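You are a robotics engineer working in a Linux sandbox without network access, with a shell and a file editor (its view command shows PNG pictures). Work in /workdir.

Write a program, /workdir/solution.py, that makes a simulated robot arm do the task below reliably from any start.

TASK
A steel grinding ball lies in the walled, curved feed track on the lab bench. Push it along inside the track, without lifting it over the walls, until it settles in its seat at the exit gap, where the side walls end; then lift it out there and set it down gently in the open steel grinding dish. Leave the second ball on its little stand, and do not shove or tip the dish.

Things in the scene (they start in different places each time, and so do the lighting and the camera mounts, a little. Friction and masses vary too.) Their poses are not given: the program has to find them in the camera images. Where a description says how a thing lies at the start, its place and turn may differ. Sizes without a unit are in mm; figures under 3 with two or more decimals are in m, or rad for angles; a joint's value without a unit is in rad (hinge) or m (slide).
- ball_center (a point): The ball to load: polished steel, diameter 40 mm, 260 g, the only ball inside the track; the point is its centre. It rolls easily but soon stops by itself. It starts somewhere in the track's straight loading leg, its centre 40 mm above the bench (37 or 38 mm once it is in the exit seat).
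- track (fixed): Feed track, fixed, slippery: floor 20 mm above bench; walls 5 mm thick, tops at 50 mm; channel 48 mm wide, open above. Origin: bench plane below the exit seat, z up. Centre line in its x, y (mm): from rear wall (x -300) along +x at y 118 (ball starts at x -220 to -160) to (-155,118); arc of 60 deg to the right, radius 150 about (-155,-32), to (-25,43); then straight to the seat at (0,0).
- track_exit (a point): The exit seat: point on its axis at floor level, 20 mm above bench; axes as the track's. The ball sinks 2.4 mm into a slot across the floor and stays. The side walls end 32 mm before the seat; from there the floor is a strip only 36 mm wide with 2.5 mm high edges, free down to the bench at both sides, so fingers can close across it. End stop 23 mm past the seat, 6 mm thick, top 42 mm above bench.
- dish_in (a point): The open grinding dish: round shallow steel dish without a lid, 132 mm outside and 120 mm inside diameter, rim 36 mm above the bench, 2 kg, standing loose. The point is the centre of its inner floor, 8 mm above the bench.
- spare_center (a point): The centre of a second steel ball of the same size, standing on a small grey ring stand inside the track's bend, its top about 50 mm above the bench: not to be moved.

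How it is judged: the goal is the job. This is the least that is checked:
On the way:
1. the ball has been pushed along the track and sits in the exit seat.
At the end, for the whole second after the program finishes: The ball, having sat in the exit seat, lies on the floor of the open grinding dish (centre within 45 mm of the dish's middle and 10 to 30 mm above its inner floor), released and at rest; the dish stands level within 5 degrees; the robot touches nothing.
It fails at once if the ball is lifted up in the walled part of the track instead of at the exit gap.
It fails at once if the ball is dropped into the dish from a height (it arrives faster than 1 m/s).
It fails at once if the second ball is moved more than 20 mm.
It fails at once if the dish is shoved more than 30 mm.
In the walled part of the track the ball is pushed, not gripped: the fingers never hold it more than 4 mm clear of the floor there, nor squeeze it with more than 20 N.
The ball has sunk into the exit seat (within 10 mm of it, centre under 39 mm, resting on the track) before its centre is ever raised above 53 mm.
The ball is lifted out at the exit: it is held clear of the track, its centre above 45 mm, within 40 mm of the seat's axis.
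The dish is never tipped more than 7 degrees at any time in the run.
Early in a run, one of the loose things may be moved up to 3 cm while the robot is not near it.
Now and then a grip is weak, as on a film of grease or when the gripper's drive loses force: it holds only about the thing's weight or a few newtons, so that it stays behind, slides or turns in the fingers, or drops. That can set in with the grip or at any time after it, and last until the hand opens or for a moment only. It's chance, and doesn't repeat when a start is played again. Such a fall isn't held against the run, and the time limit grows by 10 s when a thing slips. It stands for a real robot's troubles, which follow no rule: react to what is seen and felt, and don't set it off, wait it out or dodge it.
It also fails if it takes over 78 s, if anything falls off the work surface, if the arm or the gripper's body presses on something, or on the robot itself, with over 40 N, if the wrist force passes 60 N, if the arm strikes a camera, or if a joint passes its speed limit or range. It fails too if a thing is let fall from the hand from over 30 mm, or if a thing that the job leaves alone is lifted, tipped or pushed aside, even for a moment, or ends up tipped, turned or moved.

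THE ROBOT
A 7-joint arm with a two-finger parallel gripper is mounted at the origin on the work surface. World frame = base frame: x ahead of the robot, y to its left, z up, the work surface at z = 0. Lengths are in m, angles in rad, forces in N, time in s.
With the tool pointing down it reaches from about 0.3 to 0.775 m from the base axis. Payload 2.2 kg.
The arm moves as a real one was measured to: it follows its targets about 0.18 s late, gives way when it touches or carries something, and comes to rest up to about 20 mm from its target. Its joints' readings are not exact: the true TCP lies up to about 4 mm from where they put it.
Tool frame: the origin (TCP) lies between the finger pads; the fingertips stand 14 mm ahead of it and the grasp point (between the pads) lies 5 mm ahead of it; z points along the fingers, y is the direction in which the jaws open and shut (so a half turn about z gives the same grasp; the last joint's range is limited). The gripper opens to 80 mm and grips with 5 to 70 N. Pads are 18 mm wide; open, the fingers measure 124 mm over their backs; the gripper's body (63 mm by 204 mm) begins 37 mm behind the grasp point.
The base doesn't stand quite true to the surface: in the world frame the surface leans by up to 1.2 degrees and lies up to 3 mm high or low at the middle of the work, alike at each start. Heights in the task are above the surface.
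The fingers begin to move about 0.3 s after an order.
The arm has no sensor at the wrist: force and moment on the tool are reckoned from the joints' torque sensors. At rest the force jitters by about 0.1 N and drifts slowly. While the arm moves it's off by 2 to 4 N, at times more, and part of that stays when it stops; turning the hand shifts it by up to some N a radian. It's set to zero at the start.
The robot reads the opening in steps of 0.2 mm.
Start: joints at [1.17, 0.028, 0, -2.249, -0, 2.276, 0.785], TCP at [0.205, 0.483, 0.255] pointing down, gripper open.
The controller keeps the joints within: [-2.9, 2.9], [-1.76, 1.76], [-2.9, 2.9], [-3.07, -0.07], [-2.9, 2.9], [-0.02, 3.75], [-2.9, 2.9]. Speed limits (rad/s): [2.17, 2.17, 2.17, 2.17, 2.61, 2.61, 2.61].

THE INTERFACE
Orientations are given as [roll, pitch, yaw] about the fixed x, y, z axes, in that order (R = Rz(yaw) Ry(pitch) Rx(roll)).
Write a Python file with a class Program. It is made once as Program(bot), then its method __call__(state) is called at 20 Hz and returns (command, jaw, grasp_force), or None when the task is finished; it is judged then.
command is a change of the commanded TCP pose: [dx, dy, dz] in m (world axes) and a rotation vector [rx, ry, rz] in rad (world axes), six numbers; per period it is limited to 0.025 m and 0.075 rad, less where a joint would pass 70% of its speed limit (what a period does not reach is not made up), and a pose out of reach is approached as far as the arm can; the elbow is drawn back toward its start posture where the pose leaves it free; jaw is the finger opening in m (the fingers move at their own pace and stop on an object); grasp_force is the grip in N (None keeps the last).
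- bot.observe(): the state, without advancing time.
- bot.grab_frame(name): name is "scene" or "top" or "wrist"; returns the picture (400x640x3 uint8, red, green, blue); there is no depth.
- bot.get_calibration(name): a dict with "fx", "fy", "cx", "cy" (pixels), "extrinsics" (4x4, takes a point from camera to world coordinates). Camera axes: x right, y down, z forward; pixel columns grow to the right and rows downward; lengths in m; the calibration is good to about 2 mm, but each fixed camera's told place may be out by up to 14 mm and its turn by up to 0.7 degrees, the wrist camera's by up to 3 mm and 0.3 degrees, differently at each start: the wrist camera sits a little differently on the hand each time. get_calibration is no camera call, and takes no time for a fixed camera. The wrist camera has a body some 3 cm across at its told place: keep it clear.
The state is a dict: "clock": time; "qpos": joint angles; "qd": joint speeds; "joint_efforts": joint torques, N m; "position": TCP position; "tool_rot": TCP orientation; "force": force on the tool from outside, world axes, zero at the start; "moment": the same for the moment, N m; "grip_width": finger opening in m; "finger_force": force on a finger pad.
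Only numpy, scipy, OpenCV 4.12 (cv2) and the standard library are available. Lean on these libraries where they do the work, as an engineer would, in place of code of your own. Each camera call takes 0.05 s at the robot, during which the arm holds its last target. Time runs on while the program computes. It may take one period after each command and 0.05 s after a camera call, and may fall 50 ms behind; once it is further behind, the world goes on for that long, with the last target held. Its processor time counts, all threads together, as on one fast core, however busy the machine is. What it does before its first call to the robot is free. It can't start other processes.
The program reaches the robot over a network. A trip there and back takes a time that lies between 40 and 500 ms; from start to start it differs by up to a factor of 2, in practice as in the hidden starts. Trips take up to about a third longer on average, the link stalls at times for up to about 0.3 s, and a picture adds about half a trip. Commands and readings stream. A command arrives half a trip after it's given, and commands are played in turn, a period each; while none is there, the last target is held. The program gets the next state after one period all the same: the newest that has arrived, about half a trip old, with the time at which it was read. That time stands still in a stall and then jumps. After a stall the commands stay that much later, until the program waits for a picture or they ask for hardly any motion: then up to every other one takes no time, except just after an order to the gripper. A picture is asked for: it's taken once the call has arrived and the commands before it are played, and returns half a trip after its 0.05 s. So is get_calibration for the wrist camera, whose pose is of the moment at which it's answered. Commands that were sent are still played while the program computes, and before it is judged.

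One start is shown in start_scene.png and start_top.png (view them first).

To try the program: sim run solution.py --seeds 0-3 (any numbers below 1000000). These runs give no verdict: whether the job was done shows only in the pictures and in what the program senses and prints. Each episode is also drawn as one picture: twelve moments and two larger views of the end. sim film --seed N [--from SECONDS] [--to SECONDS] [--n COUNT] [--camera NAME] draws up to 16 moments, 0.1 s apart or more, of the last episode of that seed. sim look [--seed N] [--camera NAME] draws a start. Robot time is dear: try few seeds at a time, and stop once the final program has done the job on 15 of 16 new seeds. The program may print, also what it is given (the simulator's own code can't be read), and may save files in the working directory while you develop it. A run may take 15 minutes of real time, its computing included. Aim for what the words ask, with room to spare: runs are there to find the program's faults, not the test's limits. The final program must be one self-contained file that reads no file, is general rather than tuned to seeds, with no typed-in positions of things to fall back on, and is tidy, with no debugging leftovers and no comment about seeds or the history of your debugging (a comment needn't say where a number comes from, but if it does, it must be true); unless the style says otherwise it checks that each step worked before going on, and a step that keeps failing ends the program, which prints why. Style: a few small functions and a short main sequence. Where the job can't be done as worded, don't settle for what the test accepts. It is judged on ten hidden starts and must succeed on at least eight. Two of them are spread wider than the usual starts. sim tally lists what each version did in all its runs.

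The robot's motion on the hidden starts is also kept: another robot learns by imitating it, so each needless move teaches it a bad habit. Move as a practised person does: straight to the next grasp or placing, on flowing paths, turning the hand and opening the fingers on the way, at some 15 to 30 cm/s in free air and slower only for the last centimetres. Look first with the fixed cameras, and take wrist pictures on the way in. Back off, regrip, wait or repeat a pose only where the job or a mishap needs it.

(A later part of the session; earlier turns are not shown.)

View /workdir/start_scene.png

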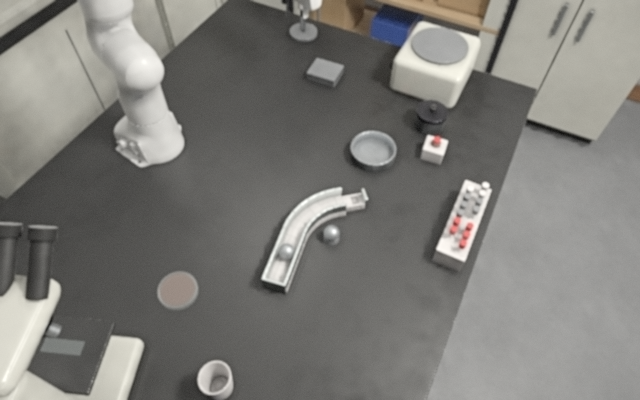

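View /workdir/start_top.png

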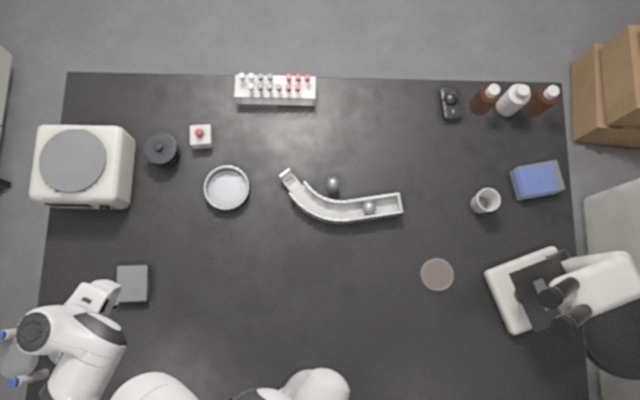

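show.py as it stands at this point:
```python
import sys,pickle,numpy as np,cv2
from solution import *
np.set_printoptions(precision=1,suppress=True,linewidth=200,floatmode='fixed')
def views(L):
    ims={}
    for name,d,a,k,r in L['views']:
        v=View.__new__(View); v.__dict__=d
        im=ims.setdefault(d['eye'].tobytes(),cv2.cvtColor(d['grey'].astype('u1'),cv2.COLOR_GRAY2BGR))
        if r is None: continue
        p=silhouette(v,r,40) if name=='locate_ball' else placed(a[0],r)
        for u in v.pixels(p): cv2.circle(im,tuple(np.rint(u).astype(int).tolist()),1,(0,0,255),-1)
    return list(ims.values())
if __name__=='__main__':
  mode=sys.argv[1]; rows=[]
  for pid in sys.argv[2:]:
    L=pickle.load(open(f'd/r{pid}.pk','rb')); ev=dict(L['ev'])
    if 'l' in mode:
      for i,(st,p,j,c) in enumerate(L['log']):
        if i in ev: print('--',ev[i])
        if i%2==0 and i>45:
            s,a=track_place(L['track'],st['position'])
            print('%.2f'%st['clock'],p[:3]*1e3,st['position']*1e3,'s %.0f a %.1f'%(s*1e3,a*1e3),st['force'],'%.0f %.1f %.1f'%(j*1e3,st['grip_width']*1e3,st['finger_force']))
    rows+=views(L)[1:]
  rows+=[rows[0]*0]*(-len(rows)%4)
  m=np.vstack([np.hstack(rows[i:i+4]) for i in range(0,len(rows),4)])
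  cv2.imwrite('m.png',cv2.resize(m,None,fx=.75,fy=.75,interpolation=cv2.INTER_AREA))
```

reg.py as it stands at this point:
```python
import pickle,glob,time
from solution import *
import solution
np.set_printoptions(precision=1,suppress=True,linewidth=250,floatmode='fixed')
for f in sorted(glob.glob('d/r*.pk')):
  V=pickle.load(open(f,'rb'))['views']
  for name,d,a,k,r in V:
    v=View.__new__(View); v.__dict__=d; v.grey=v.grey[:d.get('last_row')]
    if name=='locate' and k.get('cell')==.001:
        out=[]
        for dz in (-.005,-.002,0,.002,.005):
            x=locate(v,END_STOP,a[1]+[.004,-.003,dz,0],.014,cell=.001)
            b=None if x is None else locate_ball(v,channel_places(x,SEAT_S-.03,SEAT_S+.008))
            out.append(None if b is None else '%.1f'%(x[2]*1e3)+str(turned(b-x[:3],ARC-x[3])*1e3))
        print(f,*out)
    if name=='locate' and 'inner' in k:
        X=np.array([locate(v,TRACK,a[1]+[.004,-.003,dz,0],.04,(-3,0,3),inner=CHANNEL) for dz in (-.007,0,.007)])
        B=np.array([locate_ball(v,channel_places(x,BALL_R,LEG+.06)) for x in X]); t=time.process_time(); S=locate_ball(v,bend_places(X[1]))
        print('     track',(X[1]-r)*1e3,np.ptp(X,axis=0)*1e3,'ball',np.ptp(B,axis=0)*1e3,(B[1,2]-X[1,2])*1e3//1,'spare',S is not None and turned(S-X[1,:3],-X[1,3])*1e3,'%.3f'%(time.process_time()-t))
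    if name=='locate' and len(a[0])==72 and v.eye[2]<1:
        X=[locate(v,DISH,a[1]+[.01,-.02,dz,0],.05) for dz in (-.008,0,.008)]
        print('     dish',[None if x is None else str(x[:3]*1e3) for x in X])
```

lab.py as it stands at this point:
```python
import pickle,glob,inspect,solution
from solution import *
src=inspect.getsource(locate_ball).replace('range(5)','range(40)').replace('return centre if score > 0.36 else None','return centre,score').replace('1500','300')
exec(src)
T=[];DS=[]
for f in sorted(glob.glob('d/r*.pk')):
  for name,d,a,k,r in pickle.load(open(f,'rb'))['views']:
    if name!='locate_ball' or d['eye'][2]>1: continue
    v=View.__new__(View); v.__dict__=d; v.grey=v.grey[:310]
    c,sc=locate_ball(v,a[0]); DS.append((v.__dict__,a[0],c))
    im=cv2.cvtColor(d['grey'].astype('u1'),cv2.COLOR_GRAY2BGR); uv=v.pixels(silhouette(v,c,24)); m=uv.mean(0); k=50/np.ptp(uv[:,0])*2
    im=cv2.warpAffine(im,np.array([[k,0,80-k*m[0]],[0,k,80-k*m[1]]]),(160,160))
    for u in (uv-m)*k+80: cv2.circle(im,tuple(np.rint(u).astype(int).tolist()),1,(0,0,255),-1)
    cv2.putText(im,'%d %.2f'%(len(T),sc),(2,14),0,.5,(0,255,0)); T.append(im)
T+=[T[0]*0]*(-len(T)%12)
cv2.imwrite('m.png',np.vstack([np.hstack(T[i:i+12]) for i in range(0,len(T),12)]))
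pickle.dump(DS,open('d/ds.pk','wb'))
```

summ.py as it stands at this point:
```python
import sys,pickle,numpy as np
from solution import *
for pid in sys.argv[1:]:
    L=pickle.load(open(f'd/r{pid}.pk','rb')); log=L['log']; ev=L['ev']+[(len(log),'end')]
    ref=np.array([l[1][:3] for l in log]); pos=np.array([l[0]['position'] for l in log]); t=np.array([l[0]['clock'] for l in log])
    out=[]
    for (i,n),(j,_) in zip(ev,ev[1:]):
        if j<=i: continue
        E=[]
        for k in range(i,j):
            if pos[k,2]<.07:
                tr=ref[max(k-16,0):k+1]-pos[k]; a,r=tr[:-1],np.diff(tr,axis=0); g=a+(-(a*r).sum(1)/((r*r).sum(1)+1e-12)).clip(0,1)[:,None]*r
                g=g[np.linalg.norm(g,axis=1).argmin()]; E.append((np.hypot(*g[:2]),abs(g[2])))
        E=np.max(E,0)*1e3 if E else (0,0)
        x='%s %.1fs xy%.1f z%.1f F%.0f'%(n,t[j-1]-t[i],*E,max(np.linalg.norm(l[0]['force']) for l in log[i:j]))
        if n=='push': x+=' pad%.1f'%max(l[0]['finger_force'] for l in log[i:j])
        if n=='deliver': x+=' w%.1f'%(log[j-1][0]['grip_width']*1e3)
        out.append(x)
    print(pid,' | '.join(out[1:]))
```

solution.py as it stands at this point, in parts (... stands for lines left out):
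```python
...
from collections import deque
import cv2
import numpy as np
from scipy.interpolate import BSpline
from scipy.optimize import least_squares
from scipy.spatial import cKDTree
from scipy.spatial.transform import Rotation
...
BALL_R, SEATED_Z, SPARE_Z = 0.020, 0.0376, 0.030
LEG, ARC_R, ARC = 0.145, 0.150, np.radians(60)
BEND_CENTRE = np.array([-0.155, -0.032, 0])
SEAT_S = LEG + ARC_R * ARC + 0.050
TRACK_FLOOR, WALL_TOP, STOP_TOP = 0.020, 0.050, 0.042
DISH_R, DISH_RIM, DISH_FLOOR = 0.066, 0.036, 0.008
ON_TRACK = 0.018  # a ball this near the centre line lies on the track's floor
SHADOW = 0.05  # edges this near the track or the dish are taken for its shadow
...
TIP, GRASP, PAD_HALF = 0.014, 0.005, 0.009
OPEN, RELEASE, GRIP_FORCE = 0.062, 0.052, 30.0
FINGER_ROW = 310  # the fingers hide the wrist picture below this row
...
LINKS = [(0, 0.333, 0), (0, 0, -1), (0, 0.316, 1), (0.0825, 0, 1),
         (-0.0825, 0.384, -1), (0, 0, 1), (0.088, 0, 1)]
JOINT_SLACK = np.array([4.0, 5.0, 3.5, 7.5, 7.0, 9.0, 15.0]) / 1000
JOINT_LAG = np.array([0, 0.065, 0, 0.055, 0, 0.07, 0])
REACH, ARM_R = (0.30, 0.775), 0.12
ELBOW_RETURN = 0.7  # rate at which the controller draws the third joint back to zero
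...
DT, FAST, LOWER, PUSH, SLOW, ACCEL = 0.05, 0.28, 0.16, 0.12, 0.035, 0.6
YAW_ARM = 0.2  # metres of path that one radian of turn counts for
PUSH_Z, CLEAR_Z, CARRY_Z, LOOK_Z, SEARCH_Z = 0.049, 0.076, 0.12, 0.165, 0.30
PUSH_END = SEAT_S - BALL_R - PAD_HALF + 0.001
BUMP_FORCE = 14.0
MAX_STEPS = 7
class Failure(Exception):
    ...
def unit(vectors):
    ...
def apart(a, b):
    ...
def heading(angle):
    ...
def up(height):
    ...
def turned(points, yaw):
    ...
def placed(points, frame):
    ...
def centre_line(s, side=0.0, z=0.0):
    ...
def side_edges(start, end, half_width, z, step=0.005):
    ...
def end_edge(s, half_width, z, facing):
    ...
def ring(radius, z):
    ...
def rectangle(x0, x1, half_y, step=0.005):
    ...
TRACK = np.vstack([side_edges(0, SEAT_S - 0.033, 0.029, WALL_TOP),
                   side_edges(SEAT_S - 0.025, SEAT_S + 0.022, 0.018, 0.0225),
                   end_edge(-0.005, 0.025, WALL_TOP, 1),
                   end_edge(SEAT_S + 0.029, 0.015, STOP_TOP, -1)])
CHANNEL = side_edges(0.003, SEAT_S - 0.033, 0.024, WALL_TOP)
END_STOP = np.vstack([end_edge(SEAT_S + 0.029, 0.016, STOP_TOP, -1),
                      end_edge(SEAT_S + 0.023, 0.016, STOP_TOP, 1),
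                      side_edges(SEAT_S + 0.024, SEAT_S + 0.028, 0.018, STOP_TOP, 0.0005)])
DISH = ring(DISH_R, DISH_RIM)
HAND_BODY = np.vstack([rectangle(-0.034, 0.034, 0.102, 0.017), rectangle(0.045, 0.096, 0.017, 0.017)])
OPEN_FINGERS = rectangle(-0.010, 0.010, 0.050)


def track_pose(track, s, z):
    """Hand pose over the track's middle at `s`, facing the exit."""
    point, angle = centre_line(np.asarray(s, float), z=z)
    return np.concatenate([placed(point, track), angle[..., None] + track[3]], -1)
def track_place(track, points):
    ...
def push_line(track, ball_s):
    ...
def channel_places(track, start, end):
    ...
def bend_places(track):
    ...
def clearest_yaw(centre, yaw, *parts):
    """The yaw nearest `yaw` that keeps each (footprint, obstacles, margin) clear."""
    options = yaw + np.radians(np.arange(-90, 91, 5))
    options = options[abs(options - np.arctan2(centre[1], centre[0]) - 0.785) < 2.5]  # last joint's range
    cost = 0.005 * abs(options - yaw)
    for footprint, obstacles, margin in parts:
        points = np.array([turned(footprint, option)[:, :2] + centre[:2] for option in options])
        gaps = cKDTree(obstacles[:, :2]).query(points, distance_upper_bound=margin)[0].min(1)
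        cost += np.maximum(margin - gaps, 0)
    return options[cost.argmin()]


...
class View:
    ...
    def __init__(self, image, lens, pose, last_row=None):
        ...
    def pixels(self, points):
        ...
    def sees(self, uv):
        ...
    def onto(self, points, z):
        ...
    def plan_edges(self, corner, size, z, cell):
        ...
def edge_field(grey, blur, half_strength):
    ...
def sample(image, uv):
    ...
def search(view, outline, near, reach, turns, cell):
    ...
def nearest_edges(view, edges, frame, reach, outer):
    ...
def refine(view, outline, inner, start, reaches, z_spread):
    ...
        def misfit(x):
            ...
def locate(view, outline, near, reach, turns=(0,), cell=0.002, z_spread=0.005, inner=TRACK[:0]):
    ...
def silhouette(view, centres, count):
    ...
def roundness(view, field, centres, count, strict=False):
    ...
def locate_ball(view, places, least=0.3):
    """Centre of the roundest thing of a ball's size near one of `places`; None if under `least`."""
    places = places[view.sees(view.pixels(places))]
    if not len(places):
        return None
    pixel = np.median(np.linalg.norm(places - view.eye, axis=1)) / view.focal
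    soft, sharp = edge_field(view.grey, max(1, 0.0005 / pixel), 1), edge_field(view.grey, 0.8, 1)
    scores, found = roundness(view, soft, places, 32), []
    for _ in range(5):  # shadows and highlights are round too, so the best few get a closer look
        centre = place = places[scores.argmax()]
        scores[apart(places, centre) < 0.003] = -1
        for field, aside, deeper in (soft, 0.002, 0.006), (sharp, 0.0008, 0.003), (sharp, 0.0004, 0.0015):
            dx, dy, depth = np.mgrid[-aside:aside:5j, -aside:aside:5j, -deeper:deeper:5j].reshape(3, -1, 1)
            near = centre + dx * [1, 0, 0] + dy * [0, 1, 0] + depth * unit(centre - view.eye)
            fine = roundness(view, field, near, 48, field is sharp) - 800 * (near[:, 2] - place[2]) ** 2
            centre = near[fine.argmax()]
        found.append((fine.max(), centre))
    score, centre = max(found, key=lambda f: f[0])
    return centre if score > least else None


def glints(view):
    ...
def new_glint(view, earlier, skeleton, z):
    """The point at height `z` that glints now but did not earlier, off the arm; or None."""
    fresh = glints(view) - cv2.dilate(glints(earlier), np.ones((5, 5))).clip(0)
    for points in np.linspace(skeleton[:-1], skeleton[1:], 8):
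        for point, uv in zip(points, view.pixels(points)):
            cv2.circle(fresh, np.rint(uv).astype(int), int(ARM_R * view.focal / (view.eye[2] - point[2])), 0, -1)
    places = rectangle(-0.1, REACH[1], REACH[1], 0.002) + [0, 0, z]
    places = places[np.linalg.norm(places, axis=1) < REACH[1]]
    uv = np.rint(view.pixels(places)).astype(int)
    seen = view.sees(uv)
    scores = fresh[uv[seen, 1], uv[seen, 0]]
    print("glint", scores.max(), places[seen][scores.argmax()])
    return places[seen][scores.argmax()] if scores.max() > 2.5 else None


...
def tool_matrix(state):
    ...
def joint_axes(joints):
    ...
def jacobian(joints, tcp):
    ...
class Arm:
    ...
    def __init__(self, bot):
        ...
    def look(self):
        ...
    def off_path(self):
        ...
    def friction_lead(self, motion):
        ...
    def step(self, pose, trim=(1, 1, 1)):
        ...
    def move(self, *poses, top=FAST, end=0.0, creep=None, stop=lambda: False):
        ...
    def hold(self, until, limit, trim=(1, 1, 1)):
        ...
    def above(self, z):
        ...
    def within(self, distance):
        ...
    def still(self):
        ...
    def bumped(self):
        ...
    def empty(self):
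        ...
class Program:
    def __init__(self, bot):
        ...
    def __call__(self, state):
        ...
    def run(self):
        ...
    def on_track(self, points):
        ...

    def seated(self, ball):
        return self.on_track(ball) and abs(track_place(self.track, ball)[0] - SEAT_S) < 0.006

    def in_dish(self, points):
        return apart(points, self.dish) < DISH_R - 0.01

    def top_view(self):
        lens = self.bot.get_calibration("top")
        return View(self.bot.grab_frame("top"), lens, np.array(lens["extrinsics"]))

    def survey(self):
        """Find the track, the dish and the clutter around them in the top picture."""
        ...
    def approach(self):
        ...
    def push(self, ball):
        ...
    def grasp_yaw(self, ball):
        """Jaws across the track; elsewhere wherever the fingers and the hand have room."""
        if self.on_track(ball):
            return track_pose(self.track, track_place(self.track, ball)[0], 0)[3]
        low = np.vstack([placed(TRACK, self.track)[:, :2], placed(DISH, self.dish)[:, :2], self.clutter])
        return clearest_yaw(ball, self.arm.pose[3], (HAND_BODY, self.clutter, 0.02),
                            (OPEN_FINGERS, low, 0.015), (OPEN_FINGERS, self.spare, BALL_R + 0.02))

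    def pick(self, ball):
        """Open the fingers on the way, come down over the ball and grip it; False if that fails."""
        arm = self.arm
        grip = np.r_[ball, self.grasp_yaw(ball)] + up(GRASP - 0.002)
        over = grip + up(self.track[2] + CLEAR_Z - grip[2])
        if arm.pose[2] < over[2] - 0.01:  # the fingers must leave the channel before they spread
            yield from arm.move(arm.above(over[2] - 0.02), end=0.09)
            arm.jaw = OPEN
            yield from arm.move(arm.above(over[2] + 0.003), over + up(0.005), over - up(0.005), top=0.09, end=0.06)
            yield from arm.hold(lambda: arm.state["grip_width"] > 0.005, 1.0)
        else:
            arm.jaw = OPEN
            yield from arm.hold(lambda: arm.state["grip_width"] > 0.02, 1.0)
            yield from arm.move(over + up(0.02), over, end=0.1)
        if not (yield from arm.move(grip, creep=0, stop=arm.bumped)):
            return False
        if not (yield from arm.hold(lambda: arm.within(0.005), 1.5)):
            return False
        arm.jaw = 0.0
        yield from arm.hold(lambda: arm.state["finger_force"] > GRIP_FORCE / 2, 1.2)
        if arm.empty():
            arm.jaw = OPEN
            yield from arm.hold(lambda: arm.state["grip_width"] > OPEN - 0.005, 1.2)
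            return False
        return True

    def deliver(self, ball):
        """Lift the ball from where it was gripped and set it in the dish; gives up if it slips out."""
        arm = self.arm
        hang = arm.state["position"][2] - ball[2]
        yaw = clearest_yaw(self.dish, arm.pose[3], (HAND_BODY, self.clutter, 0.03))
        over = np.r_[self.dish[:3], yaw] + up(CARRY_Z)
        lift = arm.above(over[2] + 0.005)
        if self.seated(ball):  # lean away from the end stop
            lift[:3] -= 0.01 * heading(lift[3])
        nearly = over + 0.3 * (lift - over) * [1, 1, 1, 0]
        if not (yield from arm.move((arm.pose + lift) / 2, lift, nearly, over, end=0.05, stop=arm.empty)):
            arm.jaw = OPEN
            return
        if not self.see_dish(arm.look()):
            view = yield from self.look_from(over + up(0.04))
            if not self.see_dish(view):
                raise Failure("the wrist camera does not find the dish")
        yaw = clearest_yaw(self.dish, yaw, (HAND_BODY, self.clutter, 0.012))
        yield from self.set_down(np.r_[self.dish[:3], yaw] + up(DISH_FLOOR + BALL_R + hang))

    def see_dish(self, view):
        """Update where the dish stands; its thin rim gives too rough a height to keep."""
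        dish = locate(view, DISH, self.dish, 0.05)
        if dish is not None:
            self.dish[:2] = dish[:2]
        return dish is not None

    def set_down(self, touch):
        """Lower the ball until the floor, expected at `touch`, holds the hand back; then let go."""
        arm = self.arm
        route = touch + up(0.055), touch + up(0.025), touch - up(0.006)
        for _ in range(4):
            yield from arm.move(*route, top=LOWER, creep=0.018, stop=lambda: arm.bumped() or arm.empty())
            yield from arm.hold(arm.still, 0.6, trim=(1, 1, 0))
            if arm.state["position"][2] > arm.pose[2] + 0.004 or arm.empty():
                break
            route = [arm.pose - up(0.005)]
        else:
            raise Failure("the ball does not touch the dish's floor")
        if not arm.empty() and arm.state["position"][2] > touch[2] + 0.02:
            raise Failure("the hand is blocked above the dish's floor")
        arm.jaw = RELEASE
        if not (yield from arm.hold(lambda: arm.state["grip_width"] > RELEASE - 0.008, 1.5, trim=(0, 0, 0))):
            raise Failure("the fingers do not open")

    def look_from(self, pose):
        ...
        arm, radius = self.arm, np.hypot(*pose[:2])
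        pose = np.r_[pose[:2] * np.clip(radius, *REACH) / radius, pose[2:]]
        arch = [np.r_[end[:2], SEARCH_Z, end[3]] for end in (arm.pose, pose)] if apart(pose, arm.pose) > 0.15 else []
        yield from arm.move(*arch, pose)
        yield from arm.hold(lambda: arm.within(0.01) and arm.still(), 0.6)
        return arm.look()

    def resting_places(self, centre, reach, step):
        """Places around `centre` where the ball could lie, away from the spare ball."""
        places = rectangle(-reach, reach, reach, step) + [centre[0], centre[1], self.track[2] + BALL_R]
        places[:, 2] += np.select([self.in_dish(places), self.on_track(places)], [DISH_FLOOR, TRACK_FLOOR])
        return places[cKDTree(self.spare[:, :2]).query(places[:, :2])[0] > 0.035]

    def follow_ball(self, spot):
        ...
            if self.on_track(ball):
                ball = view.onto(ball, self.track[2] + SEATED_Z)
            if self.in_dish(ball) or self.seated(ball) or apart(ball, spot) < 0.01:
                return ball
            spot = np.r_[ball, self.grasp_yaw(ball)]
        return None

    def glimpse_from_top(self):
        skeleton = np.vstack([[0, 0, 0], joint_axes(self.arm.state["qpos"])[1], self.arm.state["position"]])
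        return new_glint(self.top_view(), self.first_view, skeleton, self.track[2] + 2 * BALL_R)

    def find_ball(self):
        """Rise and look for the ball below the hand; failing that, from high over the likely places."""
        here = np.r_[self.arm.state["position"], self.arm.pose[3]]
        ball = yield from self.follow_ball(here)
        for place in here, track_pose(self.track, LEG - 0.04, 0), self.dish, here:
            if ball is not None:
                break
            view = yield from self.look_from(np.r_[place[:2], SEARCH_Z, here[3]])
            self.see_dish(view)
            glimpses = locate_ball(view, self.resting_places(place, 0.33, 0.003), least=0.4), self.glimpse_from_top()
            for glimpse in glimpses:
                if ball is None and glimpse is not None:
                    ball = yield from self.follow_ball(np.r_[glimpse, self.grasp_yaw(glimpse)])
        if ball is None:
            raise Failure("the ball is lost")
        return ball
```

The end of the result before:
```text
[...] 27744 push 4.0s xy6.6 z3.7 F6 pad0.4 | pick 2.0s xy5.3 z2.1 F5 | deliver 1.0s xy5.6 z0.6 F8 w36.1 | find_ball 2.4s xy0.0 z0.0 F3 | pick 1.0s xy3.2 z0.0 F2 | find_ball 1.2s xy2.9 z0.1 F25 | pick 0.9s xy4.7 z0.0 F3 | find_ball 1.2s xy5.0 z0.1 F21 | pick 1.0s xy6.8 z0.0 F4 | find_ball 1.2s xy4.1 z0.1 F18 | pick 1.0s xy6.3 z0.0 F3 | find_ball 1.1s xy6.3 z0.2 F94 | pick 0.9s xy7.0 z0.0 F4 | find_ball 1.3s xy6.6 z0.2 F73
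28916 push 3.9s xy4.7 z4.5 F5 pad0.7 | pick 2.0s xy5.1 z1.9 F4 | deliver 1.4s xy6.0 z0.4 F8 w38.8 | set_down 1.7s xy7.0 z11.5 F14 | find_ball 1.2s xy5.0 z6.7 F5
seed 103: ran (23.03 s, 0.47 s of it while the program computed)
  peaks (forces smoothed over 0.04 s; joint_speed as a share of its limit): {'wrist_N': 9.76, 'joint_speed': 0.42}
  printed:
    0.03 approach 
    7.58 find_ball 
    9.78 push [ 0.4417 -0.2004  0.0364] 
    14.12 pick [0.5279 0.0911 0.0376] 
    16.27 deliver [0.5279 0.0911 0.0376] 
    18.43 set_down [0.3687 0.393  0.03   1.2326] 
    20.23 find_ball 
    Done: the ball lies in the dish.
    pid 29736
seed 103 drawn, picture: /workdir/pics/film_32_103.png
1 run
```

```bash
cd /workdir; python3 show.py l 27744 | awk '$1>12.5 && $1<14.0'; echo; python3 show.py l 25197 | awk '$1>17.3 && $1<20.2'; echo;  python3 show.py l 28916 | awk '$1>11 && $1<12.8'; sed -n '/seed 104/,/pid/p' out.txt | sed -n '18,45p'; python3 - <<'E'
import pickle,cv2,numpy as np
from show import views
r=[]
for p,idx in ((27744,(3,4,5,6)),(25197,(4,5,6,7)),(26216,(5,6,7,8))):
    v=views(pickle.load(open(f'd/r{p}.pk','rb'))); r.append(np.hstack([v[i][:310] for i in idx]))
cv2.imwrite('m.png',cv2.resize(np.vstack(r),None,fx=.75,fy=.75))
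E
```

View /workdir/m.png

```text
12.78 [621.9 229.7 114.6] [620.9 230.0 119.3] s 321 a 82.8 [ 1.0 -0.2 -0.8] 62 62.0 0.0
12.88 [622.4 229.9 104.1] [620.9 230.1 119.2] s 321 a 82.9 [ 1.2 -0.3 -0.7] 62 62.0 0.0
12.97 [622.8 230.0  88.0] [620.8 230.3 117.7] s 321 a 83.1 [ 0.8 -0.6  0.3] 62 62.0 0.0
13.07 [623.0 230.1  75.1] [621.1 230.7 111.9] s 322 a 83.3 [ 0.7 -0.6  0.8] 62 62.0 0.0
13.18 [623.0 230.1  61.1] [621.3 231.1  99.1] s 322 a 83.7 [-0.1  0.8  0.9] 62 62.0 0.0
13.28 [623.0 230.1  48.8] [620.8 231.5  82.3] s 322 a 84.2 [-0.1 -0.3  2.0] 62 62.0 0.0
13.37 [623.0 230.1  39.4] [620.4 231.8  67.2] s 322 a 84.6 [-0.5 -0.1  1.7] 62 62.0 0.0
13.47 [623.0 230.1  32.2] [620.3 231.7  51.4] s 321 a 84.6 [-0.6 -0.6  0.5] 62 62.0 0.0
13.57 [623.0 230.1  30.8] [622.8 232.2  50.4] s 324 a 84.1 [-6.6 -2.7 23.9] 62 62.0 13.7
13.68 [623.0 230.3  38.3] [623.4 232.4  50.4] s 324 a 84.1 [-4.2 -2.0 12.1] 62 62.0 5.8
13.78 [622.9 230.6  51.8] [623.7 232.6  50.6] s 324 a 84.1 [-3.9 -1.5  7.8] 62 62.0 3.8
13.88 [622.9 231.1  71.3] [623.6 232.6  50.8] s 324 a 84.1 [-1.4 -0.5  3.3] 62 62.0 1.5
13.97 [622.9 231.5  90.8] [623.6 232.5  51.9] s 324 a 84.1 [-0.6 -0.7 -1.4] 62 62.0 0.0

17.43 [122.0 321.5 112.3] [125.4 322.6 113.9] s 219 a 464.4 [2.1 0.7 0.4] 62 62.0 0.0
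17.53 [122.1 322.2 101.8] [125.3 322.5 113.9] s 219 a 464.4 [2.1 1.0 0.7] 62 62.0 0.0
17.63 [122.2 322.9  85.8] [124.9 321.5 113.0] s 219 a 464.0 [2.3 1.2 1.2] 62 62.0 0.0
17.73 [122.3 323.1  72.8] [124.2 322.3 109.6] s 219 a 465.0 [1.6 0.1 0.7] 62 62.0 0.0
17.83 [122.3 323.1  58.4] [122.9 325.3 101.1] s 219 a 468.0 [0.7 0.7 1.8] 62 62.0 0.0
17.93 [122.3 323.1  45.4] [120.2 325.1  87.5] s 218 a 469.9 [-0.8  0.3  2.5] 62 62.0 0.0
18.03 [122.3 323.1  35.5] [118.4 323.5  73.1] s 218 a 470.2 [-0.8 -1.3  2.3] 62 62.0 0.0
18.13 [122.3 323.1  27.9] [117.9 322.9  59.2] s 218 a 470.2 [-0.2 -0.3  3.0] 62 62.0 0.0
18.23 [122.3 323.1  22.1] [118.8 322.2  46.9] s 218 a 469.0 [0.8 0.4 1.0] 62 62.0 0.0
18.33 [122.3 323.1  17.6] [120.2 321.5  36.8] s 218 a 467.5 [-0.4  0.9  2.1] 62 62.0 0.0
18.43 [122.3 323.1  17.1] [121.2 321.3  29.4] s 218 a 466.6 [0.1 1.3 2.8] 62 62.0 0.0
18.53 [122.3 323.1  17.1] [122.0 321.6  24.3] s 218 a 466.2 [-0.3  0.7  2.7] 62 62.0 0.0
18.63 [122.3 323.1  17.1] [122.4 321.8  23.8] s 218 a 466.1 [-2.1 -0.9  5.5] 62 62.0 1.5
18.73 [122.3 323.1  17.1] [122.4 321.8  23.7] s 218 a 466.0 [-2.5 -2.5 10.5] 62 62.0 4.0
18.83 [122.3 323.1  17.1] [122.5 321.8  23.7] s 218 a 466.0 [-2.6 -3.4 12.1] 62 62.0 4.9
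18.93 [122.3 323.1  17.1] [122.5 321.8  23.7] s 218 a 466.0 [-2.9 -4.0 13.2] 62 62.0 5.4
19.03 [122.3 323.1  17.1] [122.5 321.8  23.7] s 218 a 466.0 [-2.9 -4.0 13.4] 62 62.0 5.4
19.13 [122.3 323.1  17.1] [122.5 321.8  23.7] s 218 a 466.0 [-2.8 -4.3 13.5] 62 62.0 5.4
19.23 [122.3 323.1  17.1] [122.5 321.8  23.7] s 218 a 466.0 [-2.8 -4.3 13.5] 62 62.0 5.4
19.33 [122.3 323.1  17.1] [122.5 321.9  23.7] s 218 a 466.0 [-3.1 -5.9 14.6] 62 62.0 6.1
19.43 [122.3 323.1  17.1] [122.4 321.9  23.8] s 218 a 466.1 [-3.3 -6.9 15.6] 62 62.0 6.5
19.53 [122.3 323.1  17.1] [122.3 321.9  23.8] s 218 a 466.2 [-2.9 -6.9 15.7] 62 62.0 6.6
19.63 [122.3 323.1  17.1] [122.2 321.9  23.8] s 218 a 466.3 [-2.7 -6.8 15.6] 62 62.0 6.6
19.73 [122.3 323.1  17.1] [122.0 321.9  23.8] s 218 a 466.4 [-3.0 -7.0 15.6] 62 62.0 6.6
19.83 [122.3 323.1  17.1] [121.9 321.9  23.8] s 218 a 466.5 [-2.8 -7.1 15.4] 62 62.0 6.6
19.93 [122.3 323.1  18.6] [121.8 321.9  23.8] s 218 a 466.6 [-2.8 -7.2 15.7] 62 62.0 6.6
20.03 [122.2 323.0  26.1] [121.7 321.9  23.8] s 218 a 466.6 [-2.5 -7.3 15.6] 62 62.0 6.6
20.13 [122.2 322.8  39.6] [121.8 321.8  23.9] s 218 a 466.6 [-2.9 -2.4  8.3] 62 62.0 3.0

11.10 [539.4 223.1 106.5] [536.8 224.5 112.3] s 316 a 237.3 [ 0.7 -3.0 -1.0] 0 38.8 30.0
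11.20 [539.2 226.0  91.8] [535.2 226.2 113.1] s 314 a 239.5 [ 1.3 -3.3  0.9] 0 40.0 0.0
11.30 [539.0 228.2  76.6] [535.5 225.2 111.8] s 314 a 238.4 [ 1.5 -2.9  2.7] 0 42.7 0.0
11.40 [538.9 228.8  64.5] [537.2 224.5 106.1] s 316 a 237.2 [ 1.1 -1.5  2.5] 0 42.9 0.0
11.50 [538.9 228.8  55.3] [537.6 224.5  93.5] s 316 a 237.0 [ 1.8 -1.6  2.3] 0 37.5 0.0
11.60 [538.9 228.8  51.5] [536.0 224.3  77.7] s 314 a 237.4 [ 2.7 -0.8  1.5] 0 28.1 0.0
11.70 [538.9 228.8  51.5] [533.9 223.9  63.7] s 312 a 237.8 [ 2.2 -2.1  2.0] 0 18.2 0.0
11.80 [538.9 228.8  51.5] [536.5 227.0  62.7] s 316 a 239.7 [ 2.5 -1.5  2.5] 0 8.2 0.9
11.89 [538.9 228.8  51.5] [537.2 227.7  63.2] s 317 a 240.1 [ 1.4 -1.9  4.3] 52 1.4 2.0
11.99 [538.9 228.8  51.5] [537.5 227.2  63.3] s 317 a 239.5 [ 1.6 -1.6  3.9] 52 0.5 1.7
12.10 [538.9 228.8  51.5] [537.8 226.4  63.2] s 317 a 238.7 [ 1.7 -1.3  4.2] 52 0.5 1.7
12.16 [538.9 228.8  51.5] [538.0 226.1  63.2] s 317 a 238.4 [ 1.8 -1.2  4.6] 52 0.5 1.7
12.30 [538.9 228.8  51.5] [537.7 225.7  63.0] s 316 a 238.1 [ 1.6 -1.0  5.0] 52 5.9 2.1
12.40 [538.9 228.8  51.5] [537.1 225.8  62.8] s 316 a 238.4 [ 2.2 -0.3  3.5] 52 15.4 1.3
12.50 [538.9 228.8  51.5] [536.3 225.8  62.0] s 316 a 238.7 [ 2.3 -0.3  3.1] 52 25.2 1.1
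12.60 [538.9 228.8  51.5] [535.8 225.8  61.0] s 315 a 238.9 [ 2.7 -0.0  2.6] 52 35.2 0.7
12.70 [538.8 228.7  53.0] [535.2 225.6  59.7] s 314 a 238.9 [ 3.3 -0.4  2.3] 52 45.2 0.4
      11.28 locate_ball None 0.052
      12.72 locate [ 0.5772  0.256  -0.0055  0.0202] 0.006
      12.72 locate_ball None 0.136
    glint 8.613692 [ 0.7    -0.217   0.0399]
      12.72 clearest_yaw 0.18819590321236634 0.008
      15.59 locate None 0.010
      15.59 locate_ball [ 0.722  -0.2327  0.0136] 0.046
      15.59 clearest_yaw 0.18819590321236634 0.008
      16.53 locate None 0.007
      16.53 locate_ball [ 0.7169 -0.2974  0.0206] 0.048
      16.53 clearest_yaw 0.18819590321236634 0.012
      17.62 locate None 0.008
      17.62 locate_ball [ 0.7068 -0.36    0.0206] 0.057
      17.62 clearest_yaw 0.3627288284117993 0.010
      20.18 locate [0.5775 0.2542 0.0004 0.002 ] 0.008
      20.18 locate_ball None 0.115
    glint 8.963154 [ 0.7    -0.217   0.0399]
      20.18 clearest_yaw 0.18819590321236634 0.008
      23.12 locate None 0.009
      23.12 locate_ball [ 0.7225 -0.2319  0.015 ] 0.044
      23.12 clearest_yaw 0.18819590321236634 0.008
      24.07 locate None 0.008
      24.07 locate_ball [ 0.7216 -0.2942  0.0225] 0.040
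      24.07 clearest_yaw 0.18819590321236634 0.008
      25.44 locate None 0.007
      25.44 locate_ball [ 0.712  -0.3539  0.0193] 0.040
      25.44 clearest_yaw 0.27546236581208283 0.008
      29.02 locate [ 0.5794  0.2568 -0.0029  0.003 ] 0.009
```

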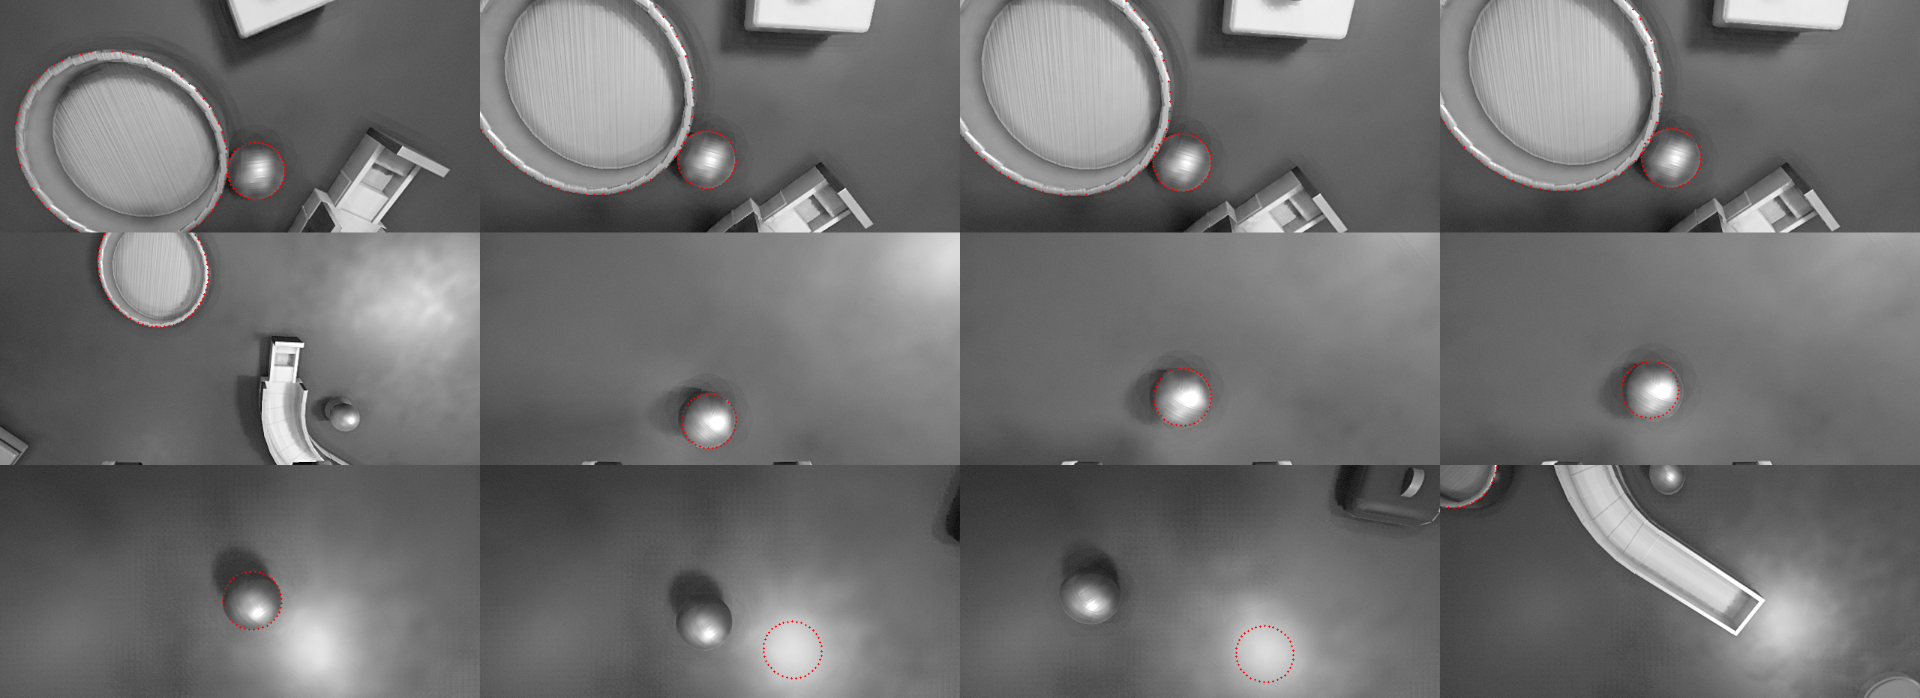

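```bash
cd /workdir; cat > tune3.py <<'E'
import pickle,inspect,solution,sys
from solution import *
from multiprocessing import Pool
DS=pickle.load(open('d/ds.pk','rb')); NEG={15,23,32,*range(42,51)}; SKIP={61,64,38,30}
src0=inspect.getsource(locate_ball).replace('return centre if score > least else None','return centre,score')
for pid in (26216,25197,27744):
  for name,d,a,k,r in pickle.load(open(f'd/r{pid}.pk','rb'))['views']:
    if name!='locate_ball' or k.get('least')!=.38: continue
    v=View.__new__(View); v.__dict__=d
    if pid==26216:
        c=np.array([.7225,-.232,.016])
        if r is None or apart(v.eye-[.078,.01,0],c)>.075: NEG.add(len(DS)); DS.append((d,a[0][apart(a[0],c)>.03],c if r is None else r)); continue
    elif r is None: continue
    else: c=r
    DS.append((d,a[0],None if pid!=27744 else c) if pid==25197 else (d,a[0],c))
def ev(P):
    hs,hf,h0,h1=P
    hp=lambda s:'view.grey' if not s else f'view.grey-cv2.GaussianBlur(view.grey,(0,0),{s})'
    g=dict(vars(solution)); exec(src0.replace('edge_field(view.grey, max(1, 0.0005 / pixel), 1), edge_field(view.grey, 0.8, 1)',f'edge_field({hp(hs)}, max(1, 0.0005 / pixel), {h0}), edge_field({hp(hf)}, 0.8, {h1})'),g)
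    pos=[];neg=[];bad=[];ex=[]
    for i,(d,pl,c) in enumerate(DS):
        if i in SKIP: continue
        v=View.__new__(View); v.__dict__=d
        if c is None:
            x,s=g['locate_ball'](v,np.vstack([pl+[0,0,z] for z in(-.007,0,.007)])); ex.append('%.0f/%.2f'%(x[2]*1e3,s)); continue
        if len(pl)>9000: pl=pl[apart(pl,c)<.1]
        if not len(pl): continue
        x,s=g['locate_ball'](v,pl)
        if i in NEG: neg.append(s)
        elif np.linalg.norm(v.onto(x,c[2])-c)>.004: bad.append(i)
        else: pos.append(s)
    return P,np.sort(pos)[[0,1,3,10]].round(2),np.sort(neg)[-3:].round(2),bad,*ex[:4]
if __name__=='__main__':
    for r in Pool(4).imap(ev,[(hs,hf,h0,h1) for hs,hf in((0,0),(10,0),(10,10),(16,16)) for h0,h1 in((1,1),(1,2),(2,2),(2,3))]): print(*r,flush=True)
E
OMP_NUM_THREADS=1 OPENBLAS_NUM_THREADS=1 python3 tune3.py
```

```text
(0, 0, 1, 1) [0.35 0.43 0.46 0.54] [0.34 0.35 0.36] [70, 71, 73, 74, 76, 77, 79, 80] 3/0.53 14/0.46 8/0.48 14/0.54
(0, 0, 1, 2) [0.3  0.38 0.4  0.49] [0.3  0.32 0.33] [70, 71, 73, 74, 76, 77, 79, 80] 3/0.46 14/0.39 9/0.41 14/0.46
(0, 0, 2, 2) [0.3  0.35 0.38 0.48] [0.3  0.32 0.33] [70, 71, 74, 77, 79, 80] 28/0.50 14/0.39 9/0.41 14/0.46
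(0, 0, 2, 3) [0.27 0.31 0.34 0.45] [0.28 0.3  0.31] [70, 71, 74, 77, 79, 80] 28/0.45 14/0.34 9/0.35 14/0.41
(10, 0, 1, 1) [0.33 0.35 0.38 0.43] [0.33 0.33 0.35] [] 9/0.48 14/0.46 8/0.50 14/0.53
(10, 0, 1, 2) [0.29 0.29 0.32 0.38] [0.29 0.3  0.3 ] [] 9/0.41 14/0.39 8/0.42 14/0.46
(10, 0, 2, 2) [0.29 0.29 0.34 0.38] [0.3  0.31 0.33] [] 28/0.50 8/0.39 8/0.42 14/0.46
(10, 0, 2, 3) [0.25 0.25 0.3  0.35] [0.28 0.3  0.31] [] 28/0.45 8/0.34 7/0.37 13/0.41
(10, 10, 1, 1) [0.36 0.37 0.42 0.47] [0.38 0.39 0.39] [] 19/0.50 20/0.48 8/0.48 8/0.52
(10, 10, 1, 2) [0.28 0.31 0.36 0.42] [0.35 0.35 0.36] [] 17/0.41 20/0.40 8/0.40 8/0.44
(10, 10, 2, 2) [0.28 0.31 0.36 0.42] [0.35 0.36 0.36] [] 26/0.46 21/0.40 8/0.40 8/0.44
(10, 10, 2, 3) [0.24 0.27 0.31 0.38] [0.33 0.33 0.33] [] 26/0.42 21/0.35 8/0.34 9/0.39
(16, 16, 1, 1) [0.36 0.4  0.43 0.47] [0.36 0.36 0.37] [71] 28/0.56 24/0.48 9/0.46 7/0.53
(16, 16, 1, 2) [0.31 0.33 0.37 0.42] [0.33 0.33 0.34] [71] 27/0.50 24/0.40 9/0.38 7/0.44
(16, 16, 2, 2) [0.31 0.33 0.37 0.4 ] [0.33 0.34 0.34] [] 27/0.50 24/0.40 9/0.38 7/0.44
(16, 16, 2, 3) [0.28 0.28 0.33 0.36] [0.3  0.31 0.31] [] 27/0.45 24/0.34 9/0.33 7/0.38
```

```bash
cd /workdir; python3 - <<'E'
s=open('tune3.py').read()
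a=s.index("    g=dict(vars"); b=s.index("    pos=[]")
s=s[:a]+"""    g=dict(vars(solution)); exec(src0.replace('roundness(view, soft, places, 32)',f'roundness(view, edge_field({hp(hs)}, max(1, 0.0005 / pixel), {h0}), places, 32)').replace('range(5)',f'range({h1})'),g)
"""+s[b:]
s=s.replace("((0,0),(10,0),(10,10),(16,16)) for h0,h1 in((1,1),(1,2),(2,2),(2,3))","((8,0),(12,0),(16,0)) for h0,h1 in((1,5),(2,5),(1,7),(2,7))")
open('tune4.py','w').write(s)
E
OMP_NUM_THREADS=1 OPENBLAS_NUM_THREADS=1 python3 tune4.py
```

```text
(8, 0, 1, 5) [0.35 0.37 0.38 0.43] [0.34 0.35 0.37] [] 3/0.53 14/0.47 8/0.50 6/0.52
(8, 0, 2, 5) [0.35 0.37 0.4  0.45] [0.34 0.35 0.37] [] 3/0.53 14/0.47 8/0.50 6/0.52
(8, 0, 1, 7) [0.35 0.37 0.4  0.45] [0.34 0.35 0.37] [] 28/0.55 14/0.47 8/0.50 6/0.52
(8, 0, 2, 7) [0.35 0.37 0.4  0.45] [0.34 0.35 0.37] [] 28/0.55 14/0.47 8/0.50 6/0.52
(12, 0, 1, 5) [0.36 0.37 0.4  0.43] [0.34 0.35 0.36] [] 28/0.55 14/0.46 8/0.50 6/0.52
(12, 0, 2, 5) [0.36 0.37 0.4  0.45] [0.34 0.35 0.36] [] 28/0.55 14/0.46 8/0.50 6/0.52
(12, 0, 1, 7) [0.36 0.37 0.4  0.45] [0.34 0.35 0.36] [] 28/0.55 14/0.46 8/0.50 6/0.52
(12, 0, 2, 7) [0.36 0.37 0.4  0.45] [0.34 0.35 0.36] [] 28/0.55 14/0.46 8/0.50 6/0.52
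(16, 0, 1, 5) [0.36 0.37 0.4  0.43] [0.34 0.35 0.36] [] 28/0.55 14/0.46 8/0.48 6/0.52
(16, 0, 2, 5) [0.36 0.37 0.4  0.43] [0.34 0.35 0.36] [] 28/0.55 14/0.46 8/0.48 6/0.52
(16, 0, 1, 7) [0.36 0.37 0.4  0.43] [0.34 0.35 0.36] [] 28/0.55 14/0.46 8/0.48 6/0.52
(16, 0, 2, 7) [0.36 0.37 0.4  0.43] [0.34 0.35 0.36] [] 28/0.55 14/0.46 8/0.50 6/0.52
```

```bash
cd /workdir; python3 - <<'E'
s=open('solution.py').read()
def rep(a,b):
    global s
    assert s.count(a)==1,a
    s=s.replace(a,b)
rep('''    print("glint", scores.max(), places[seen][scores.argmax()])
''','')
rep('''    """Centre of the roundest thing of a ball's size near one of `places`; None if under `least`."""
    places = places[view.sees(view.pixels(places))]
''','''    """Centre of the roundest thing of a ball's size near one of `places`, or None.

    `least` is the roundness it must have, for all places or for each.
    """
    seen = view.sees(view.pixels(places))
    places, least = places[seen], np.broadcast_to(least, len(seen))[seen]
''')
rep('''    soft, sharp = edge_field(view.grey, max(1, 0.0005 / pixel), 1), edge_field(view.grey, 0.8, 1)
    scores, found = roundness(view, soft, places, 32), []
    for _ in range(5):  # shadows and highlights are round too, so the best few get a closer look
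        centre = place = places[scores.argmax()]
''','''    blur, without_glare = max(1, 0.0005 / pixel), view.grey - cv2.GaussianBlur(view.grey, (0, 0), 12)
    soft, sharp = edge_field(view.grey, blur, 1), edge_field(view.grey, 0.8, 1)
    scores, found = roundness(view, edge_field(without_glare, blur, 2), places, 32), []
    for _ in range(5):  # shadows and highlights are round too, so the best few get a closer look
        index = scores.argmax()
        centre = place = places[index]
''')
rep('''        found.append((fine.max(), centre))
    score, centre = max(found, key=lambda f: f[0])
    return centre if score > least else None
''','''        found.append((fine.max() - least[index], centre))
    margin, centre = max(found, key=lambda f: f[0])
    return centre if margin > 0 else None
''')
# yaw priorities
rep('''keeps each (footprint, obstacles, margin) clear."""''','''keeps each (footprint, obstacles, margin) clear.

    Each part's shortfall counts as a share of its margin, so small margins are kept first.
    """''')
rep("cost = 0.005 * abs(options - yaw)","cost = 0.15 * abs(options - yaw)")
rep("cost += np.maximum(margin - gaps, 0)","cost += np.maximum(1 - gaps / margin, 0)")
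rep('''that keeps each (footprint, obstacles, margin) clear.

    Each part's shortfall counts as a share of its margin, so small margins are kept first.
    """''','''that keeps each (footprint, obstacles, margin, weight) clear."""''')
rep("for footprint, obstacles, margin in parts","for footprint, obstacles, margin, weight in parts")
rep("cost += np.maximum(1","cost += weight * np.maximum(1")
rep("""(HAND_BODY, self.clutter, 0.02),
                            (OPEN_FINGERS, low, 0.015), (OPEN_FINGERS, self.spare, BALL_R + 0.02))""","""(HAND_BODY, self.clutter, 0.02, 1),
                            (OPEN_FINGERS, low, 0.015, 5), (OPEN_FINGERS, self.spare, BALL_R + 0.02, 10))""")
rep("self.clutter, 0.03))","self.clutter, 0.03, 1))");rep("self.clutter, 0.012))","self.clutter, 0.012, 1))")
rep("OPEN_FINGERS = rectangle(-0.010, 0.010, 0.050)","OPEN_FINGERS = np.vstack([rectangle(-0.01, 0.01, 0.01) + [0, side, 0] for side in (-0.036, 0.036)])")
rep("""placed(DISH, self.dish)[:, :2], self.clutter])""","""placed(DISH_AREA, self.dish)[:, :2], self.clutter])""")
rep("HAND_BODY = np","DISH_AREA = np.vstack([ring(radius, 0) for radius in np.arange(DISH_R, 0.02, -0.006)])\nHAND_BODY = np")
# pick
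rep("""        grip = np.r_[ball, self.grasp_yaw(ball)] + up(GRASP - 0.002)
""","""        seated = self.seated(ball)  # there the heights are known best
        grip = np.r_[ball, self.grasp_yaw(ball)] + up(GRASP - (0.002 if seated else 0))
""")
rep("arm.move(over + up(0.02), over, end=0.1)","arm.move(over + up(0.02), over, top=LOWER, end=0.06)")
rep("arm.move(grip, creep=0, stop=arm.bumped)","arm.move(grip, creep=0 if seated else 0.035, stop=arm.bumped)")
# set-down
rep("""            yield from arm.hold(arm.still, 0.6, trim=(1, 1, 0))
            if arm.state["position"][2] > arm.pose[2] + 0.004 or arm.empty():
                break
""","""            if arm.empty():
                arm.jaw = RELEASE
                return
            yield from arm.hold(arm.still, 0.6, trim=(1, 1, 0))
            if arm.state["position"][2] > arm.pose[2] + 0.004:
                break
""")
rep("""if not arm.empty() and arm.state["position"][2] > touch[2] + 0.02:""","""if arm.state["position"][2] > touch[2] + 0.022:""")
rep("""        if not self.see_dish(arm.look()):
            view = yield from self.look_from(over + up(0.04))
            if not self.see_dish(view):
                raise Failure("the wrist camera does not find the dish")
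""","""        dish = self.see_dish(arm.look())
        if dish is None:
            dish = self.see_dish((yield from self.look_from(over + up(0.04))))
        if dish is None:
            raise Failure("the wrist camera does not find the dish")
        floor = np.r_[dish[:2], (dish[2] + self.dish[2]) / 2 + DISH_FLOOR]  # both heights are rough
""")
rep("np.r_[self.dish[:3], yaw] + up(DISH_FLOOR + BALL_R + hang)","np.r_[floor, yaw] + up(BALL_R + hang)")
rep('''"""Update where the dish stands; its thin rim gives too rough a height to keep."""''','''"""The dish's frame if it shows in `view`; its place on the bench is kept."""''')
rep("        return dish is not None\n","        return dish\n")
a=s.index("    def resting_places"); b=s.index("    def glimpse_from_top")
s=s[:a]+'''    def resting_height(self, points):
        """Height of the centre of a ball that lies at `points`."""
        heights = DISH_FLOOR + BALL_R, SEATED_Z
        return self.track[2] + np.select([self.in_dish(points), self.on_track(points)], heights, BALL_R)

    def spot_ball(self, view, centre, reach, step):
        """The ball wherever it lies around `centre`, but not the spare one; or None."""
        places = rectangle(-reach, reach, reach, step) + [centre[0], centre[1], 0]
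        places = places[cKDTree(self.spare[:, :2]).query(places[:, :2])[0] > 0.035]
        places[:, 2] = self.resting_height(places)
        on_bench = places[:, 2] < self.track[2] + BALL_R + 0.001  # it shows only faintly there
        ball = locate_ball(view, places, np.where(on_bench, 0.32, 0.4))
        return None if ball is None else view.onto(ball, self.resting_height(ball))

    def follow_ball(self, ball):
        """Look from low over where the ball is thought to be, until it is seen at rest; or None."""
        for _ in range(3):
            yaw = self.grasp_yaw(ball)  # the camera sits ahead of the fingers: bring it over the ball
            view = yield from self.look_from(np.r_[(ball - 0.05 * heading(yaw))[:2], self.track[2] + CARRY_Z, yaw])
            self.see_dish(view)
            ball, expected = self.spot_ball(view, ball, 0.08, 0.002), ball
            if ball is None or self.at_rest(ball) or apart(ball, expected) < 0.012:
                return ball
        return None

    def at_rest(self, ball):
        return self.in_dish(ball) or self.seated(ball)

'''+s[b:]
a=s.index("    def find_ball(self)")
s=s[:a]+'''    def find_ball(self):
        """Rise and look for the ball below the hand; failing that, from high over the likely places."""
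        here = np.r_[self.arm.state["position"][:2], self.track[2] + CARRY_Z, self.arm.pose[3]]
        view = yield from self.look_from(here)
        self.see_dish(view)
        ball = self.spot_ball(view, here, 0.08, 0.002)
        if ball is not None and not self.at_rest(ball):
            ball = yield from self.follow_ball(ball)
        for place in here, track_pose(self.track, LEG - 0.04, 0), self.dish, here:
            if ball is not None:
                break
            view = yield from self.look_from(np.r_[place[:2], SEARCH_Z, here[3]])
            self.see_dish(view)
            for glimpse in self.glimpse_from_top(), self.spot_ball(view, place, 0.33, 0.003):
                if ball is None and glimpse is not None:
                    ball = yield from self.follow_ball(glimpse)
        if ball is None:
            raise Failure("the ball is lost")
        return ball
'''
s=s.replace("at_rest","lodged").replace("""    def lodged(self, ball):
        return self.in_dish(ball) or self.seated(ball)

""","")
rep("    def top_view(self):","    def lodged(self, ball):\n        return self.in_dish(ball) or self.seated(ball)\n\n    def top_view(self):")
open('solution.py','w').write(s)
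E
python3 - <<'E'
import pickle,glob,time
from solution import *
DS=pickle.load(open('d/ds.pk','rb')); NEG={15,23,32,*range(42,51)}
for i,(d,pl,c) in enumerate(DS):
    v=View.__new__(View); v.__dict__=d
    x=locate_ball(v,pl,.3 if len(pl)<1500 else np.where(pl[:,2]<pl[:,2].min()+.001,.32,.4) if np.ptp(pl[:,2])>.001 else .32)
    if (x is None)!=(i in NEG) or (x is not None and np.linalg.norm(v.onto(x,c[2])-c)>.003): print(i,x,c)
L=pickle.load(open('d/r27744.pk','rb'))
p=Program.__new__(Program); p.track,p.dish,p.clutter=L['track'],L['dish'],L['clutter']; p.spare=bend_places(p.track)
class A: pose=np.array([0,0,0,.3])
p.arm=A; b=np.array([.623,.23,.02]); y=p.grasp_yaw(b); F=(turned(OPEN_FINGERS,y)+b)
print(np.degrees(y),apart(F,p.dish).min()-DISH_R,track_place(p.track,F)[1].min(),p.resting_height(b))
E
python3 reg.py | grep '^d/' | cut -c1-110
```

```text
32 [0.58660518 0.19304802 0.01651014] [0.58680516 0.1920145  0.01710007]
43 [0.53536225 0.01783031 0.0163015 ] [0.53800274 0.02035654 0.02029741]
61 [0.60236049 0.1730934  0.03865862] [0.59610471 0.17259594 0.03289802]
64 None [ 0.69382567 -0.07716442  0.0359331 ]
-52.8112661460753 0.013247165552118523 0.06189917748711556 0.019065144124575224
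d/r10225.pk -3.9[-0.2 -0.4 36.6] -3.9[-0.3 -0.4 36.6] -3.8[-0.2 -0.4 36.6] -3.8[-0.2 -0.4 36.6] -3.9[-0.2 -0.4
d/r10227.pk 1.7[-1.0  0.2 36.0] 1.5[-0.8  0.2 36.7] 1.7[-1.0  0.2 36.0] 1.7[-1.0  0.2 36.0] 1.7[-1.0  0.2 36.0
d/r10228.pk -3.2[ 0.5 -1.4 38.0] -3.2[ 0.5 -1.4 38.0] -3.2[ 0.5 -1.4 38.0] -2.9[ 0.3 -1.5 37.3] -3.2[ 0.5 -1.4
d/r12747.pk -2.2[ 0.0 -0.3 37.3] -2.2[ 0.0 -0.3 37.3] -2.2[ 0.0 -0.3 37.3] -2.2[ 0.0 -0.3 37.3] -2.2[ 0.0 -0.3
d/r12748.pk -0.2[-0.5 -0.7 36.7] -0.0[-0.4 -0.8 36.7] -0.1[-0.4 -0.8 36.7] -0.1[-0.4 -0.8 36.7] -0.2[-0.5 -0.7
d/r17133.pk -3.0[ 1.2 -1.8 38.0] -3.0[ 1.3 -1.9 38.0] -3.0[ 1.2 -1.9 38.0] -2.9[ 1.2 -1.9 38.0] -2.9[ 1.2 -1.9
d/r18430.pk -3.2[-2.6 -0.2 31.3] -3.2[-2.6 -0.2 31.3] -3.2[-2.6 -0.2 31.3] -3.2[-2.6 -0.2 31.3] -3.2[-2.6 -0.2
d/r21662.pk -3.1[-1.2  0.9 34.7] -3.1[ 0.4 -0.1 36.7] -3.0[ 0.4 -0.1 36.7] -3.1[ 0.4 -0.1 36.7] -2.5[ 0.2 -0.1
d/r22732.pk -3.2[-2.3 -0.3 32.1] -3.2[-2.3 -0.3 32.1] -3.2[-2.3 -0.3 32.1] -3.2[-2.3 -0.3 32.1] -3.3[-2.3 -0.4
d/r23651.pk 0.2[ 0.7  0.0 37.3] 0.2[ 0.5  0.1 37.3] 0.2[ 0.7  0.0 37.3] 0.2[ 0.7  0.1 37.3] 0.2[ 0.7  0.0 37.3
d/r25197.pk -3.2[-2.2 -0.4 32.7] -3.3[-2.2 -0.4 32.7] -3.2[-2.2 -0.4 32.7] -3.2[-2.2 -0.4 32.7] -3.2[-2.2 -0.4
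d/r26216.pk -0.1[-1.7 -1.6 32.7] -0.0[ 0.6 -0.8 36.7] -0.0[-1.5 -1.6 32.7] -0.0[-1.3 -1.6 33.3] -0.0[ 0.6 -0.8
d/r27744.pk -0.9[-0.3  0.0 36.7] -1.0[-0.2  0.1 36.7] -1.0[-0.3  0.0 36.7] -0.8[-0.3  0.0 36.7] -1.0[-0.3  0.0
d/r28916.pk -2.7[ 0.6 -1.9 38.0] -2.8[ 0.6 -1.9 38.0] -2.7[-0.3 -0.5 35.3] -2.7[ 0.0 -1.0 36.7] -3.0[ 0.6 -1.9
d/r29736.pk -0.0[-4.7  2.6 38.7] -0.0[-4.7  2.6 38.7] -0.0[-4.8  2.6 38.7] -0.0[-4.7  2.6 38.7] 0.0[-4.8  2.6 
d/r6583.pk -2.0[ 0.1  0.2 37.3] -2.0[-0.1  0.1 37.3] -2.0[ 0.1  0.2 37.3] -2.0[-0.1  0.1 37.3] -2.0[ 0.1  0.2 
d/r6586.pk -2.9[ 0.1 -0.2 37.3] -2.9[ 0.1 -0.2 37.3] -2.9[ 0.1 -0.2 37.3] -2.9[ 0.1 -0.2 37.3] -2.9[ 0.1 -0.2 
d/r6589.pk 1.5[-0.2 -0.2 37.3] 1.5[-0.4 -0.4 36.7] 1.5[-0.3 -0.2 36.7] 1.5[-0.2 -0.2 37.3] 1.2[-0.2 -0.4 37.3]
d/r6590.pk -3.6[-9.8  3.9 39.9] -3.5[-9.8  3.9 39.9] -3.5[-9.8  3.9 39.9] -3.5[-9.8  3.9 39.9] -3.6[-10.0   4.
```

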